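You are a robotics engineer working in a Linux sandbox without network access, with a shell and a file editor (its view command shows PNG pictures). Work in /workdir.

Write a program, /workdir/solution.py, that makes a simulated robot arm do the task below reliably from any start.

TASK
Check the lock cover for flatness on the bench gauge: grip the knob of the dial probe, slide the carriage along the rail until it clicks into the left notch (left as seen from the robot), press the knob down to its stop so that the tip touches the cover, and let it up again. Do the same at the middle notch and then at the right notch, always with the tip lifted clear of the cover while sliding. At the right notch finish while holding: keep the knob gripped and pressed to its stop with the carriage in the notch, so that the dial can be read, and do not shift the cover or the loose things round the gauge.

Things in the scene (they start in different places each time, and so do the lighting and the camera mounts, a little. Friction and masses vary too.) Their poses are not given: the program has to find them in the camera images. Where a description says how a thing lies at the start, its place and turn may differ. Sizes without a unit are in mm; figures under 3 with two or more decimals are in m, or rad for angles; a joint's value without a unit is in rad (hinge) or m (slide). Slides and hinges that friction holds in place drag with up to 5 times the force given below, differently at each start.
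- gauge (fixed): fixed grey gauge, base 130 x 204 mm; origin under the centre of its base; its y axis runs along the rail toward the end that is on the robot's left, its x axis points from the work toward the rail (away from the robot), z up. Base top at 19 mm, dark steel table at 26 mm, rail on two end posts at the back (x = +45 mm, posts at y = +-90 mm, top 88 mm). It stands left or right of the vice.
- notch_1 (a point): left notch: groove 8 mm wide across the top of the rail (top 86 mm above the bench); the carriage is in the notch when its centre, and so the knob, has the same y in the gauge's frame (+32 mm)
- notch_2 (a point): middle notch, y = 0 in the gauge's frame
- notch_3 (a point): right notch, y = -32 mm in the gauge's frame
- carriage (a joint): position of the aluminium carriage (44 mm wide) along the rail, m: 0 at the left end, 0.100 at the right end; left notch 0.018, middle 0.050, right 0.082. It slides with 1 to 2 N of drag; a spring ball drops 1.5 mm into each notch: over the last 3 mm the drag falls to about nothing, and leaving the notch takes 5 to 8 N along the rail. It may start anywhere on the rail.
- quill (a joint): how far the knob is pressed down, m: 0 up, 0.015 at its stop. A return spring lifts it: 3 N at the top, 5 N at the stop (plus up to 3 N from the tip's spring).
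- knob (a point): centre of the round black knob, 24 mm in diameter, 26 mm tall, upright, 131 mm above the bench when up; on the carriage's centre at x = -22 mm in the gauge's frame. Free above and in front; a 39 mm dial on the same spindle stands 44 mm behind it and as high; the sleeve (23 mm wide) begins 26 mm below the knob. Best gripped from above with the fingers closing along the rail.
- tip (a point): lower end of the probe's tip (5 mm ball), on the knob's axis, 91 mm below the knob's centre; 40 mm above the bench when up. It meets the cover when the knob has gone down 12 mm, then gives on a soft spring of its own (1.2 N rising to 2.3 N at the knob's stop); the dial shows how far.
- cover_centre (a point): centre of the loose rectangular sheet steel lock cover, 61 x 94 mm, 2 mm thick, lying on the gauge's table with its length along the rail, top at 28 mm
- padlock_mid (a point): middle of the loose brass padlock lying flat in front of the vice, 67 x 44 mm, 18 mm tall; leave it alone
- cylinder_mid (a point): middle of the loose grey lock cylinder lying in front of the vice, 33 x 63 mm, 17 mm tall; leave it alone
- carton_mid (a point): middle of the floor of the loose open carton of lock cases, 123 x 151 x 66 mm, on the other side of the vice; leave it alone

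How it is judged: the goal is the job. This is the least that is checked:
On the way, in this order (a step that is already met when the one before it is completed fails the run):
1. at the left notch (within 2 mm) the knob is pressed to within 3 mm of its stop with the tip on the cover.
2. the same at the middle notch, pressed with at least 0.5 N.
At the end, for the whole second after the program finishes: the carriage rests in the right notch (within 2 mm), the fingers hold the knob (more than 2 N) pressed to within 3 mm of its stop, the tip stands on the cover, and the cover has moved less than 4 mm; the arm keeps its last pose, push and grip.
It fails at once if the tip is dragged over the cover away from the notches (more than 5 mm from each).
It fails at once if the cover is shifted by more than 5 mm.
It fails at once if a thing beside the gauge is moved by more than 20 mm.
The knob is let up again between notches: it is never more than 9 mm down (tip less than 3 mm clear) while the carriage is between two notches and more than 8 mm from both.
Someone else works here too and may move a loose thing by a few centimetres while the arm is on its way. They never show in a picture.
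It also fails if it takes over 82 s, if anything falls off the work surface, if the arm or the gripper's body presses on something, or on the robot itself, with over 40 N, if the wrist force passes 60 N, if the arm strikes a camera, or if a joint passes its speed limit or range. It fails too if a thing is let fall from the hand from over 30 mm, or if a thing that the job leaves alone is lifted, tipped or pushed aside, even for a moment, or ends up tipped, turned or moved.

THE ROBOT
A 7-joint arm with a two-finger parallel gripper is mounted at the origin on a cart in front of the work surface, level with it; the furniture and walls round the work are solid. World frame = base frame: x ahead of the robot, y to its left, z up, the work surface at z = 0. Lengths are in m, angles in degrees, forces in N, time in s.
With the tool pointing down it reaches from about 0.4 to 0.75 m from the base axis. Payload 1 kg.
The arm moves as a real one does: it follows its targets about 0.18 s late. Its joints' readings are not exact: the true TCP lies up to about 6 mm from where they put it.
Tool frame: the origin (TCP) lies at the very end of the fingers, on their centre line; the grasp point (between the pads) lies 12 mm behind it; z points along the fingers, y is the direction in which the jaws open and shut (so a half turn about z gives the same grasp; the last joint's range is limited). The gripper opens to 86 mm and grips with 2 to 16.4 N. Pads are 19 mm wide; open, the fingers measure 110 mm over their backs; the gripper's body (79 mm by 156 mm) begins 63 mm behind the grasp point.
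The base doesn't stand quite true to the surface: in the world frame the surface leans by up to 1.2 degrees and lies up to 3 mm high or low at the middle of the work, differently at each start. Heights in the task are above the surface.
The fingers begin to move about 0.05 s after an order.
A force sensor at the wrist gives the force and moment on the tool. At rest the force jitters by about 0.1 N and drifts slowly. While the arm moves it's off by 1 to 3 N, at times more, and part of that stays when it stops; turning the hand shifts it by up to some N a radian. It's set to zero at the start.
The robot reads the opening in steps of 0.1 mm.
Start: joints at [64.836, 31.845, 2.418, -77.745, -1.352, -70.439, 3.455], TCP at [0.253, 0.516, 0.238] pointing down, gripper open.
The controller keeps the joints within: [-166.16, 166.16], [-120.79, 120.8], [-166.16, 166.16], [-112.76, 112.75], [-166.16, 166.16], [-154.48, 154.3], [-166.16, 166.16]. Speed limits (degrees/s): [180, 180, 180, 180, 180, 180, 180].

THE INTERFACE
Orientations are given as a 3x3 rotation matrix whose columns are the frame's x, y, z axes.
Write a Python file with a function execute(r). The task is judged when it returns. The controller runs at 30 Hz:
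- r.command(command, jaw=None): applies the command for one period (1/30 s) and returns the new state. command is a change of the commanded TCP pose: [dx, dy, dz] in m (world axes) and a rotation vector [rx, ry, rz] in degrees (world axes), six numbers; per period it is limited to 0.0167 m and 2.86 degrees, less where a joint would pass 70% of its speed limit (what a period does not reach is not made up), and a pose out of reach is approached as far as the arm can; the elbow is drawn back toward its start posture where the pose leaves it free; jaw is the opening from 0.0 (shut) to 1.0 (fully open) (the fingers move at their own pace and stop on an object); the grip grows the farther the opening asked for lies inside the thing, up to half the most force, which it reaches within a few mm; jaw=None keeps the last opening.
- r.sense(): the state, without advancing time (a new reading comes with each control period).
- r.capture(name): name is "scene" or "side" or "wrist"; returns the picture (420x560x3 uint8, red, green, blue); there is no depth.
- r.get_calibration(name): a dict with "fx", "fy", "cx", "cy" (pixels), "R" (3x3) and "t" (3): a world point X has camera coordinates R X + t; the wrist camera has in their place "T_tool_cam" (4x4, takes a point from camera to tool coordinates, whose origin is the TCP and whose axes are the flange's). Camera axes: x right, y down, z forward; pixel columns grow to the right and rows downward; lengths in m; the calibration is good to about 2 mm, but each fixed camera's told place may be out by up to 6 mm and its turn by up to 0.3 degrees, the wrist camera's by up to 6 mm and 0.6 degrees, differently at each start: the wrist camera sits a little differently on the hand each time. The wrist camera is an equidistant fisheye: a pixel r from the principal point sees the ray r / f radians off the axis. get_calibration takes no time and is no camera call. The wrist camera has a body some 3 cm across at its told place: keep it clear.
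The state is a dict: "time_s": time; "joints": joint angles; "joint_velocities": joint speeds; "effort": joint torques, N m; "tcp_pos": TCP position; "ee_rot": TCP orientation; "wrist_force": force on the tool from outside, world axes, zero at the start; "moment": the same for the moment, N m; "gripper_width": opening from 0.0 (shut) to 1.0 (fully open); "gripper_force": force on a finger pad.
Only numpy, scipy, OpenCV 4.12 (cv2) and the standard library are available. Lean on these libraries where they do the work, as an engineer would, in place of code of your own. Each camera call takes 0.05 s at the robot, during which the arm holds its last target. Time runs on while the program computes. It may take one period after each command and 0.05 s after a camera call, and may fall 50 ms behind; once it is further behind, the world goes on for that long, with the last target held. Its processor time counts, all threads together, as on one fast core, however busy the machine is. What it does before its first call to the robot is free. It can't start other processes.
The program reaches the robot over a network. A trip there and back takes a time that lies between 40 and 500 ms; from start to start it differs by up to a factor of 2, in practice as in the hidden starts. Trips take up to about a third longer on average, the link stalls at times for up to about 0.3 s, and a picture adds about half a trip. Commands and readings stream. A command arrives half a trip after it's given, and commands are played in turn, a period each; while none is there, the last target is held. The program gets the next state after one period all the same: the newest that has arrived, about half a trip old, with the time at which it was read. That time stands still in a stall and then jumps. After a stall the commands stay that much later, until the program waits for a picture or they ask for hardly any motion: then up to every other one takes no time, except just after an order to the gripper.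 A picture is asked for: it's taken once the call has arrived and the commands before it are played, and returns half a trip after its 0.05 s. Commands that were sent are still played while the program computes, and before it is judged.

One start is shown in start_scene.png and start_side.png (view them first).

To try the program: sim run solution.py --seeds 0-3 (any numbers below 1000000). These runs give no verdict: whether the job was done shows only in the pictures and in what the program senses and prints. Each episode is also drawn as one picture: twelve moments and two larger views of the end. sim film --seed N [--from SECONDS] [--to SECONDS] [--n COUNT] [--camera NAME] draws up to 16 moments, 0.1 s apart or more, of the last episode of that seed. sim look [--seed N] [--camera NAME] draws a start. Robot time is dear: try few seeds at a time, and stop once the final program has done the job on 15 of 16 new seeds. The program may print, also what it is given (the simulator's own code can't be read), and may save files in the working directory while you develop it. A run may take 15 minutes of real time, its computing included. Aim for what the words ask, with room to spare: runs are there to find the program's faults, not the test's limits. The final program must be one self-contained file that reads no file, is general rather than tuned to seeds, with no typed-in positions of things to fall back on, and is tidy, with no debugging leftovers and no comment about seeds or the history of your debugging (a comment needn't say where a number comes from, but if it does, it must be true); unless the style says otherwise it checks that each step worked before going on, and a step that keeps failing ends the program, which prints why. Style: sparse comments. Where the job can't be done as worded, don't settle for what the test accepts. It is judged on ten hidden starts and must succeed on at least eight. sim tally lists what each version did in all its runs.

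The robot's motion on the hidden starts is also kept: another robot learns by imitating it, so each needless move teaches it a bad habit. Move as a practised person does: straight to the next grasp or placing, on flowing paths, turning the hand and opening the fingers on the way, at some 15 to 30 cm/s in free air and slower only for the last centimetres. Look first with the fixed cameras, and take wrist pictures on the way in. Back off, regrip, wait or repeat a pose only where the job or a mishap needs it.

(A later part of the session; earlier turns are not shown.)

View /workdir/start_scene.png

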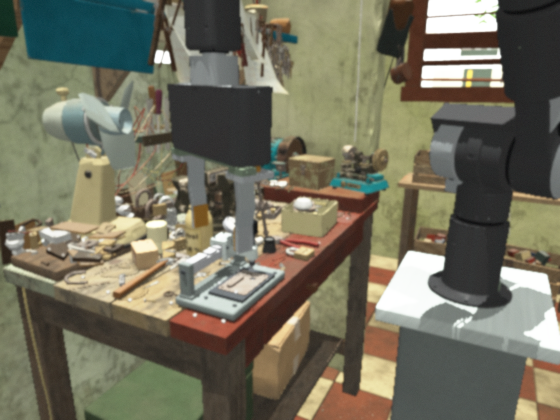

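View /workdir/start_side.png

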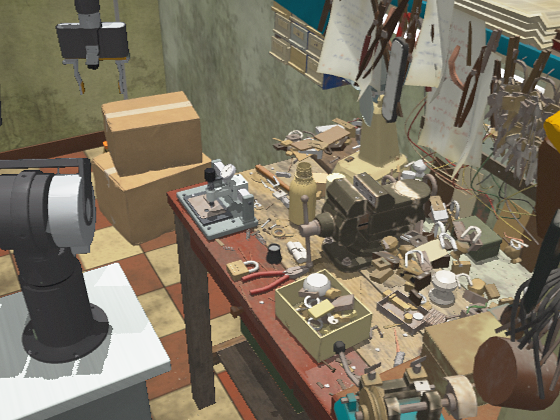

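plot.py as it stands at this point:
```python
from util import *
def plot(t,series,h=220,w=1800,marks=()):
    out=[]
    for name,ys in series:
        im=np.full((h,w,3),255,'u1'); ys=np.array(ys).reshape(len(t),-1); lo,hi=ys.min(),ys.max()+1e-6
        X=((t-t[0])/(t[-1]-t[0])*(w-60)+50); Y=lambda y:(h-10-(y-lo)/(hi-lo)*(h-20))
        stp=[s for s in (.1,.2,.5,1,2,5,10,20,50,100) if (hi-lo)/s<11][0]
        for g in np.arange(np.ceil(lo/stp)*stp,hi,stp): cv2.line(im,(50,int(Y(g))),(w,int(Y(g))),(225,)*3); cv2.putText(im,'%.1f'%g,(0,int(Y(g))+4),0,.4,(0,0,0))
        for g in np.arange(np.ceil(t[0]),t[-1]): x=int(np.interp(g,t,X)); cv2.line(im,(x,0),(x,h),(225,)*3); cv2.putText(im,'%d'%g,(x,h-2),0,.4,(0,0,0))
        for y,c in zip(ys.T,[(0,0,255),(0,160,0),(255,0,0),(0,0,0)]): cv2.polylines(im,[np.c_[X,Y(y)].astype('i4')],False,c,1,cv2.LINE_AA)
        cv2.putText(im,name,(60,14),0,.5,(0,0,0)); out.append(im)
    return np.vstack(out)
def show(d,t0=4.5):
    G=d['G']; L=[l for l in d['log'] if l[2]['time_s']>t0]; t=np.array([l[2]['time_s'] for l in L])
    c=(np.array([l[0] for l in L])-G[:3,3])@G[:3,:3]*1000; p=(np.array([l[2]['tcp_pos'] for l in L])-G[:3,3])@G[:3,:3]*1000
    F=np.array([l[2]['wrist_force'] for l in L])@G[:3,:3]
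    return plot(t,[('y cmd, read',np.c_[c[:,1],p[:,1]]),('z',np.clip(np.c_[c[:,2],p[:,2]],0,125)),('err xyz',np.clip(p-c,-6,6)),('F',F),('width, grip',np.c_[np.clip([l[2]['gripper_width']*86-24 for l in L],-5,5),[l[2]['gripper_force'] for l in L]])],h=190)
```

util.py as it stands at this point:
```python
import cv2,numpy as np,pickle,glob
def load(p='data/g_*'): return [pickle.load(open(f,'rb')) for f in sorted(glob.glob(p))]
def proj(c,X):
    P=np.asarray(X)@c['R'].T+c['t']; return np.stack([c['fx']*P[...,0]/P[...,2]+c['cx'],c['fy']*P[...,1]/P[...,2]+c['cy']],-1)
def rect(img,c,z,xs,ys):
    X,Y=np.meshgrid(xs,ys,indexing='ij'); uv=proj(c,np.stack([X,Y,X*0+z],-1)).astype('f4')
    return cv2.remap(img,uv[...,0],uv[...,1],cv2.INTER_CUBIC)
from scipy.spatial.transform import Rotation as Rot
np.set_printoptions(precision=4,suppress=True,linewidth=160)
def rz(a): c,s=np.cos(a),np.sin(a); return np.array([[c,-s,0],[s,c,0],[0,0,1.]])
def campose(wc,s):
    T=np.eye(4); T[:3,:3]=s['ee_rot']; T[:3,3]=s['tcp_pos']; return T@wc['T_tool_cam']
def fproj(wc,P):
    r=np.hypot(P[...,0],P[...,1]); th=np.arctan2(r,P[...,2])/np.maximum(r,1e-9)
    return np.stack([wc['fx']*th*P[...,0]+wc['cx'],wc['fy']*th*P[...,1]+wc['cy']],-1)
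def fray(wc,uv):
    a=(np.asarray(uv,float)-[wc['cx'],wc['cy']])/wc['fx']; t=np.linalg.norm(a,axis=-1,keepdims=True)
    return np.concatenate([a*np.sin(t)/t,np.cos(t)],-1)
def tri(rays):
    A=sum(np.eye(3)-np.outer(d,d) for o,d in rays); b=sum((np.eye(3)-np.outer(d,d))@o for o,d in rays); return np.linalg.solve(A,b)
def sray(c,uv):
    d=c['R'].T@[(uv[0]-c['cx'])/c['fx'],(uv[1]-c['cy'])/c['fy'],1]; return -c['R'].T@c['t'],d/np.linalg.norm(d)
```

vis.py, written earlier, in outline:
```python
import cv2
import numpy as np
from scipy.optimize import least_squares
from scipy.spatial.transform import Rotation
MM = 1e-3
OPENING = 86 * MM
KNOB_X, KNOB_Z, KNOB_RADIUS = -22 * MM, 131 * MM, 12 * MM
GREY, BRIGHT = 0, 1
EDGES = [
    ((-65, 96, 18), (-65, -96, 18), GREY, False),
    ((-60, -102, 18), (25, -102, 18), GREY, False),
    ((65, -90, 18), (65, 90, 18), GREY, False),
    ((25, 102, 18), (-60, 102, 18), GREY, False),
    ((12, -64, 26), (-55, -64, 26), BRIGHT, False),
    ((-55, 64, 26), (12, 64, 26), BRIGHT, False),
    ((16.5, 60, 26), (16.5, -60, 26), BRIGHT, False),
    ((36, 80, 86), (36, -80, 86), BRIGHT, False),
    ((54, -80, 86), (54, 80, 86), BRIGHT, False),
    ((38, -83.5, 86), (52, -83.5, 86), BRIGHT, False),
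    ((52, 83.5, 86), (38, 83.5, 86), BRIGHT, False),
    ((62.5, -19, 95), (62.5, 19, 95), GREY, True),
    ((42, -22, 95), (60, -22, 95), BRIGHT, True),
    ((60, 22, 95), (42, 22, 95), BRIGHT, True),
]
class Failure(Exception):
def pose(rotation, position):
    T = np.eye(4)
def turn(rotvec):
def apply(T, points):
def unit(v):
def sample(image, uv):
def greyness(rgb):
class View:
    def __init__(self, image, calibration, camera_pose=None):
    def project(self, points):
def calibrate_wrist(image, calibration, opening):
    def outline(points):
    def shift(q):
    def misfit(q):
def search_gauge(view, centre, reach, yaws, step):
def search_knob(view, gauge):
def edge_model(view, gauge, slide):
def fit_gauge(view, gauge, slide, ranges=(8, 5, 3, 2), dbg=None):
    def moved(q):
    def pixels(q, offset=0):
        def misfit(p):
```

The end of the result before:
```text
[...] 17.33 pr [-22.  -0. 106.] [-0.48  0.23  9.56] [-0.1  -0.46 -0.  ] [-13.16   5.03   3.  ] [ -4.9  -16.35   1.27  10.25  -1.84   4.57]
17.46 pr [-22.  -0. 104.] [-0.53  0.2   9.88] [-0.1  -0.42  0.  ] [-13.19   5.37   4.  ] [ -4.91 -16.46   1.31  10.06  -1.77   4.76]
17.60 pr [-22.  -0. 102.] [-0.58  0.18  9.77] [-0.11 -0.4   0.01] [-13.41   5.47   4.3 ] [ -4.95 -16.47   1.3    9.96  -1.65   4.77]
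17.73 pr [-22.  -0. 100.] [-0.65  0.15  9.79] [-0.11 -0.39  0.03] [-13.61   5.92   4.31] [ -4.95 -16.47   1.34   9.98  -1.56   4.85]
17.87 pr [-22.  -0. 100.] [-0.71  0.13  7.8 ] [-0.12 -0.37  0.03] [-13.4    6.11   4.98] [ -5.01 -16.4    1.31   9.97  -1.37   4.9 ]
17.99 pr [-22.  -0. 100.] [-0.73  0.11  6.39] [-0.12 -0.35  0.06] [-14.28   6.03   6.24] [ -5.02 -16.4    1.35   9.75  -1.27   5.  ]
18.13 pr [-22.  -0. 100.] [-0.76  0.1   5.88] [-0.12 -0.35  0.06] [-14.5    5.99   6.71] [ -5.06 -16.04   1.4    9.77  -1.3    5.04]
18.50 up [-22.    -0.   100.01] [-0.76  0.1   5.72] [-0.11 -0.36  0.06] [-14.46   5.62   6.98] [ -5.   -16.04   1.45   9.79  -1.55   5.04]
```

```bash
cd /workdir; cat > ident.py <<'E'
from plot import *
from scipy.optimize import least_squares
D=load('data/f_*')
AX=np.array([[0,0,1],[0,1,0],[0,0,1],[0,-1,0],[0,0,1],[0,-1,0],[0,0,1.]])
def fk(q,o):
    R=np.eye(3);p=np.zeros(3);Z=[];P=[]
    off=[[0,0,0],[o[4],0,o[0]],[0,0,0],[o[5],0,o[1]],[o[6],0,0],[0,0,o[2]],[o[7],0,0]]
    for i in range(7):
        p=p+R@off[i]; Z.append(R@AX[i]);P.append(p);R=R@Rot.from_rotvec(AX[i]*q[i]).as_matrix()
    p=p+R@[0,0,o[3]]
    return p,R,np.r_[np.cross(Z,p-np.array(P)).T,np.array(Z).T]
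S=[l[2] for d in D for l in d['log'][::12]]
r=least_squares(lambda o:np.concatenate([fk(np.radians(s['joints']),o)[0]-s['tcp_pos'] for s in S]),[.3,.4,.4,.3,0,0,0,0]);o=r.x;print(o,abs(r.fun).max())
if __name__=='__main__':
  for n,d in enumerate(D):
    L=d['log'];t=np.array([l[2]['time_s'] for l in L]);E=[];T=[];Q=[]
    for i,l in enumerate(L):
        s=l[2];q=np.radians(s['joints']);p,R,J=fk(q,o);c=L[max(i-8,0)]
        e=np.r_[c[0]-s['tcp_pos'],Rot.from_matrix(c[1]@s['ee_rot'].T@np.eye(3)).as_rotvec()]
        if i==130: r0=e[3:].copy()
        E.append((e,J));T.append(s['effort']+J.T@np.r_[s['wrist_force'],0,0,0]*0);Q.append(s['joints'])
    E=np.array([np.linalg.pinv(J)@(e-np.r_[0,0,0,r0]) for e,J in E]);T=np.array(T);Q=np.array(Q);m=t>4.5
    ser=[]
    for j in (0,1,2,3): ser+=[('j%d err mrad, effort, pos(0.25deg)'%(j+1),np.c_[np.clip(E[m,j]*1000,-15,15),T[m,j]-np.median(T[m,j])*(j%2),np.clip((Q[m,j]-np.median(Q[m,j]))*4,-15,15)])]
    cv2.imwrite('m%d.png'%n,plot(t[m],ser,h=240))
  cv2.imwrite('m.png',np.vstack([cv2.imread('m0.png'),cv2.imread('m1.png')]))
E
python3 ident.py
```

View /workdir/m.png

```text
[ 0.0619  0.5557  0.3696  0.1974 -0.1676 -0.0744  0.008  -0.1597] 0.028715686140111385
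```

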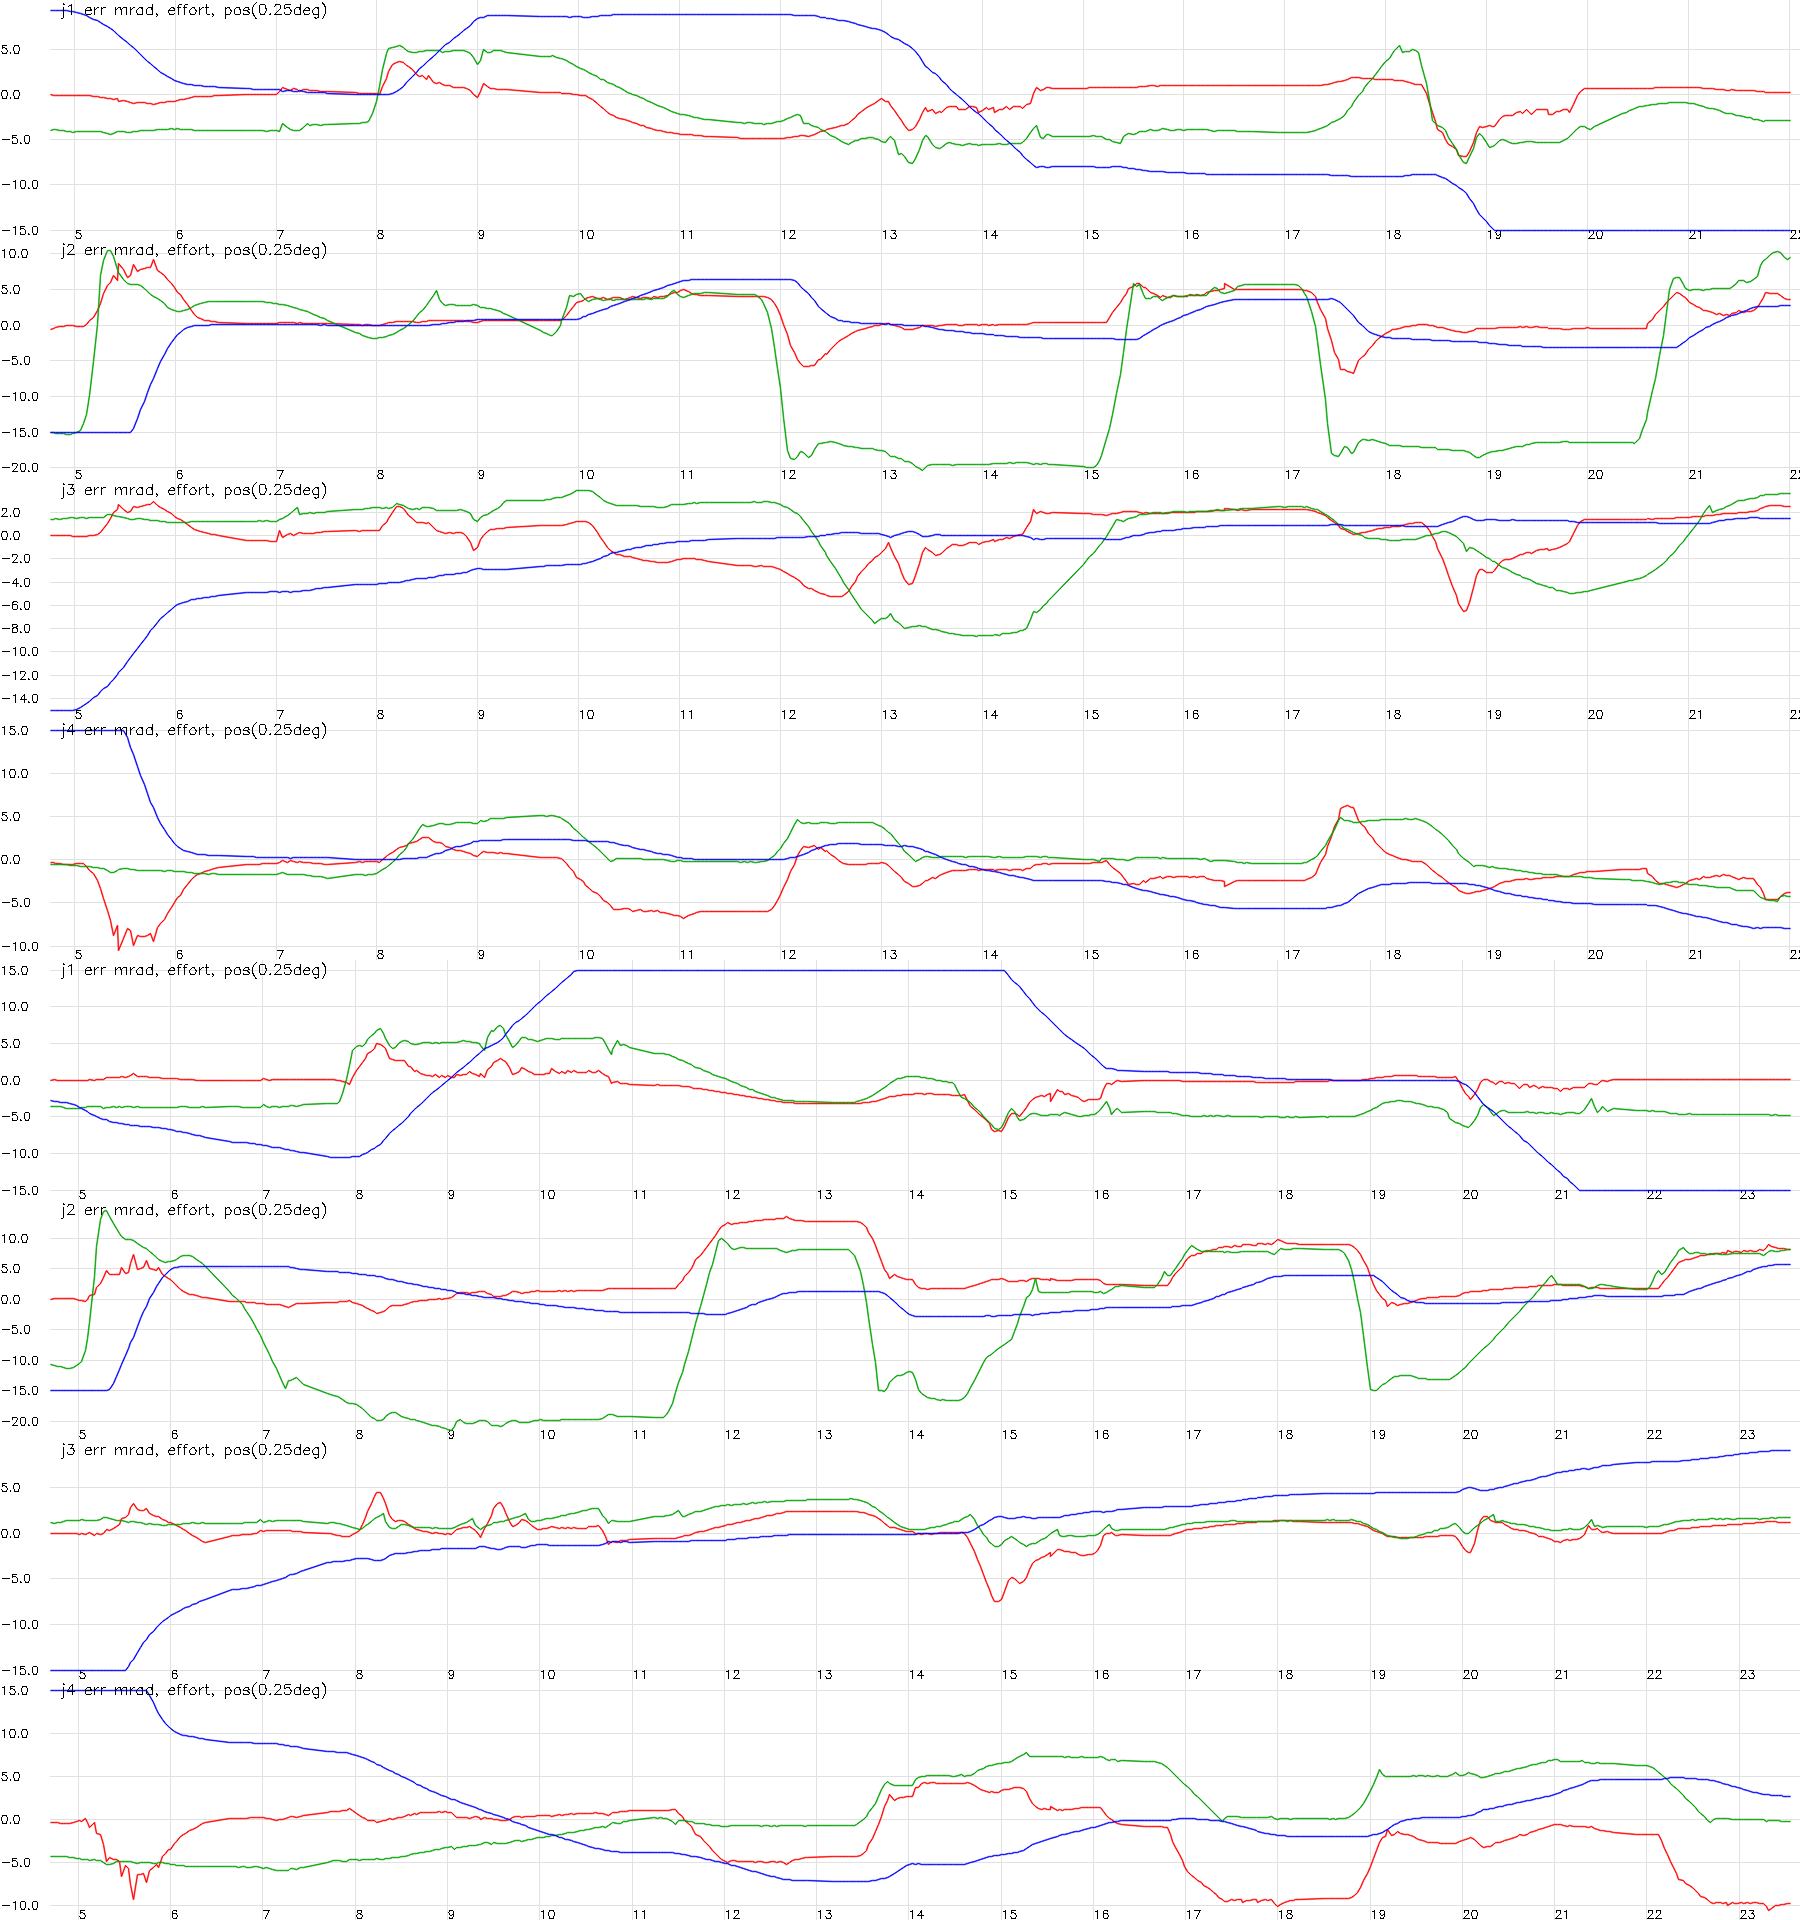

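```bash
cd /workdir; cat > ba.py <<'E'
from util import *
import vis,warnings; warnings.simplefilter('ignore')
from vis import *
V=[]
for d in load('data/e_*'):
    Tc=calibrate_wrist(d['pics'][0][0],d['wc'],.086);x,y,yaw,_=d['coarse']
    for im,s in d['pics']:
        v=View(im,d['wc'],pose(s['ee_rot'],s['tcp_pos'])@Tc); V.append((v,*locate(v,pose(rz(yaw),[x,y,0]))))
F=load('data/f_*')
def gripped():
  out=[]
  for d in F:
    for im,s,tag in d['pics'][1:]:
        if tag=='press': continue
        v=View(im,d['wc'],pose(s['ee_rot'],s['tcp_pos'])@d['Tc']); p=apply(np.linalg.inv(d['G']),s['tcp_pos']); dbg={}
        G,sl=fit_gauge(v,d['G'],p[1],dbg=dbg); out.append((v,G,sl))
        print(tag,'read y %.2f vis %.2f diff %.2f'%(p[1]*1e3,sl*1e3,(p[1]-sl)*1e3),apply(np.linalg.inv(G),s['tcp_pos'])*1000,Rot.from_matrix(G[:3,:3]).as_euler('xyz',degrees=True),np.round(dbg['sh'],2))
  return out
V+=gripped()
def edges(p):
    bz,tb,ty,rf,rb,re,cb,cz=p[:8]
    return [((-65, 96, bz), (-65, -96, bz), 0, 0),((-60, -102, bz), (25, -102, bz), 0, 0),((65, -90, bz), (65, 90, bz), 0, 0),((25, 102, bz), (-60, 102, bz), 0, 0),
    ((12, -ty, 26), (-55, -ty, 26), 1, 0),((-55, ty, 26), (12, ty, 26), 1, 0),((tb, 60, 26), (tb, -60, 26), 1, 0),((rf, 80, 86), (rf, -80, 86), 1, 0),((rb, -80, 86), (rb, 80, 86), 1, 0),
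    ((38, -re, 86), (52, -re, 86), 1, 0),((52, re, 86), (38, re, 86), 1, 0),((cb, -19, cz), (cb, 19, cz), 0, 1),((42, -22, cz), (60, -22, cz), 1, 1),((60, 22, cz), (42, 22, cz), 1, 1)]
p=np.array([18,16.5,64,36,54,83.5,62.5,95.])
for it in range(5):
    vis.EDGES=edges(p); R={}; tl=[]
    for v,G,sl in V:
        dbg={}; G2,_=fit_gauge(v,G,sl,(4,3,2),dbg); tl.append(Rot.from_matrix(G2[:3,:3]).as_euler('xyz',degrees=True)[:2])
        for g in np.unique(dbg['gi']): R.setdefault(int(g),[]).append(np.median(dbg['res'][(dbg['gi']==g)&dbg['used']]))
    R={g:np.nanmedian(r) for g,r in R.items()}; print(p,np.array(list(R.values())).round(2),np.mean(tl,0))
    p+=[0,R[6]*-.9,-(R[4]+R[5])*.45,-R[7]*.7,R[8]*.7,(R[9]+R[10])*.35,R[11]*.6,(R[12]+R[13])*2]
gripped()
E
OMP_NUM_THREADS=1 python3 ba.py
```

```text
down read y 11.16 vis 11.08 diff 0.08 [-20.6683  12.4795 119.261 ] [ 1.5249 -1.8377 18.8876] [0.87 0.81]
grip read y 10.59 vis 11.75 diff -1.17 [-20.8246  11.8129 119.0056] [ 1.4208 -1.8668 18.8525] [0.93 0.83]
slide read y 31.27 vis 32.19 diff -0.92 [-20.7901  32.2699 119.2453] [ 1.3924 -1.921  18.8641] [0.9  0.83]
slide read y -1.32 vis 0.02 diff -1.34 [-20.7818  -0.0401 119.104 ] [ 1.4092 -1.8327 18.8342] [0.9  0.83]
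slide read y -32.95 vis -31.44 diff -1.50 [-20.8635 -31.4752 118.8767] [ 1.4101 -1.8315 18.7891] [0.91 0.81]
down read y -33.01 vis -33.60 diff 0.59 [-20.8816 -32.8408 118.0789] [ -0.0339  -0.7014 -15.0652] [0.86 0.76]
grip read y -33.34 vis -33.23 diff -0.11 [-21.1822 -33.3936 117.6129] [ -0.0373  -0.8349 -15.045 ] [0.91 0.79]
slide read y 32.87 vis 32.39 diff 0.49 [-21.1179  32.2007 118.8085] [ -0.0707  -0.8971 -15.0461] [0.88 0.8 ]
slide read y 0.33 vis 0.35 diff -0.01 [-20.6914   0.0679 119.9325] [  0.0381  -0.8828 -15.0055] [0.89 0.79]
slide read y -31.98 vis -31.68 diff -0.29 [-20.7443 -31.9477 119.8096] [  0.0827  -0.8632 -15.0478] [0.92 0.8 ]
[18.  16.5 64.  36.  54.  83.5 62.5 95. ] [ 0.   -0.15 -0.14 -0.04 -0.4  -0.25 -0.58 -0.09 -0.49  0.01  0.03  1.29 -0.42 -0.43 -0.02  0.02] [ 0.6502 -1.5268]
[18.     17.0234 64.2931 36.0634 53.6542 83.5147 63.2716 93.297 ] [ 0.   -0.22 -0.01 -0.01 -0.01 -0.   -0.02  0.01 -0.05  0.01  0.02  0.69 -0.19  0.02  0.12  0.01] [ 0.6654 -1.4864]
[18.     17.0419 64.2983 36.0565 53.6176 83.5222 63.6883 92.9512] [-0.01 -0.23 -0.01 -0.02 -0.02 -0.   -0.01 -0.   -0.01 -0.01  0.04  0.12 -0.09  0.14  0.05  0.01] [ 0.6806 -1.4948]
[18.     17.0491 64.3056 36.0575 53.6111 83.5321 63.7575 93.0552] [ 0.   -0.01 -0.01 -0.02 -0.01  0.   -0.01 -0.01 -0.   -0.03  0.02 -0.01 -0.08  0.1   0.06  0.01] [ 0.6843 -1.5004]
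[18.     17.0543 64.3121 36.066  53.6082 83.5297 63.7533 93.0818] [-0.   -0.12 -0.01 -0.02 -0.01 -0.   -0.01 -0.01  0.   -0.01  0.03 -0.   -0.09  0.12  0.06  0.  ] [ 0.6843 -1.5023]
down read y 11.16 vis 11.08 diff 0.07 [-20.6971  12.5005 119.281 ] [ 1.5191 -1.7944 18.9026] [0.9  0.86]
grip read y 10.59 vis 11.93 diff -1.34 [-20.8899  11.9443 118.9677] [ 1.4842 -1.8278 18.8443] [0.96 0.97]
slide read y 31.27 vis 32.43 diff -1.16 [-20.894   32.4497 119.0071] [ 1.5296 -1.8375 18.8805] [0.94 0.97]
slide read y -1.32 vis 0.13 diff -1.46 [-20.8354   0.0377 119.0931] [ 1.4487 -1.8001 18.8548] [0.96 0.94]
slide read y -32.95 vis -31.48 diff -1.47 [-20.9394 -31.5263 118.7265] [ 1.3542 -1.7959 18.8123] [0.96 0.91]
down read y -33.01 vis -33.53 diff 0.52 [-20.9205 -32.8473 118.1018] [ -0.0286  -0.7032 -15.0458] [0.93 0.93]
grip read y -33.34 vis -33.13 diff -0.21 [-21.2774 -33.395  117.5893] [ -0.0312  -0.8073 -15.0136] [0.97 0.91]
slide read y 32.87 vis 32.72 diff 0.15 [-21.2043  32.4767 118.6149] [  0.1104  -0.8153 -15.0096] [0.95 0.91]
slide read y 0.33 vis 0.40 diff -0.07 [-20.756    0.1112 119.8525] [  0.0533  -0.8646 -14.9801] [0.96 0.96]
slide read y -31.98 vis -31.62 diff -0.35 [-20.7755 -31.9465 119.7869] [  0.0838  -0.8463 -15.0144] [0.94 0.93]
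```

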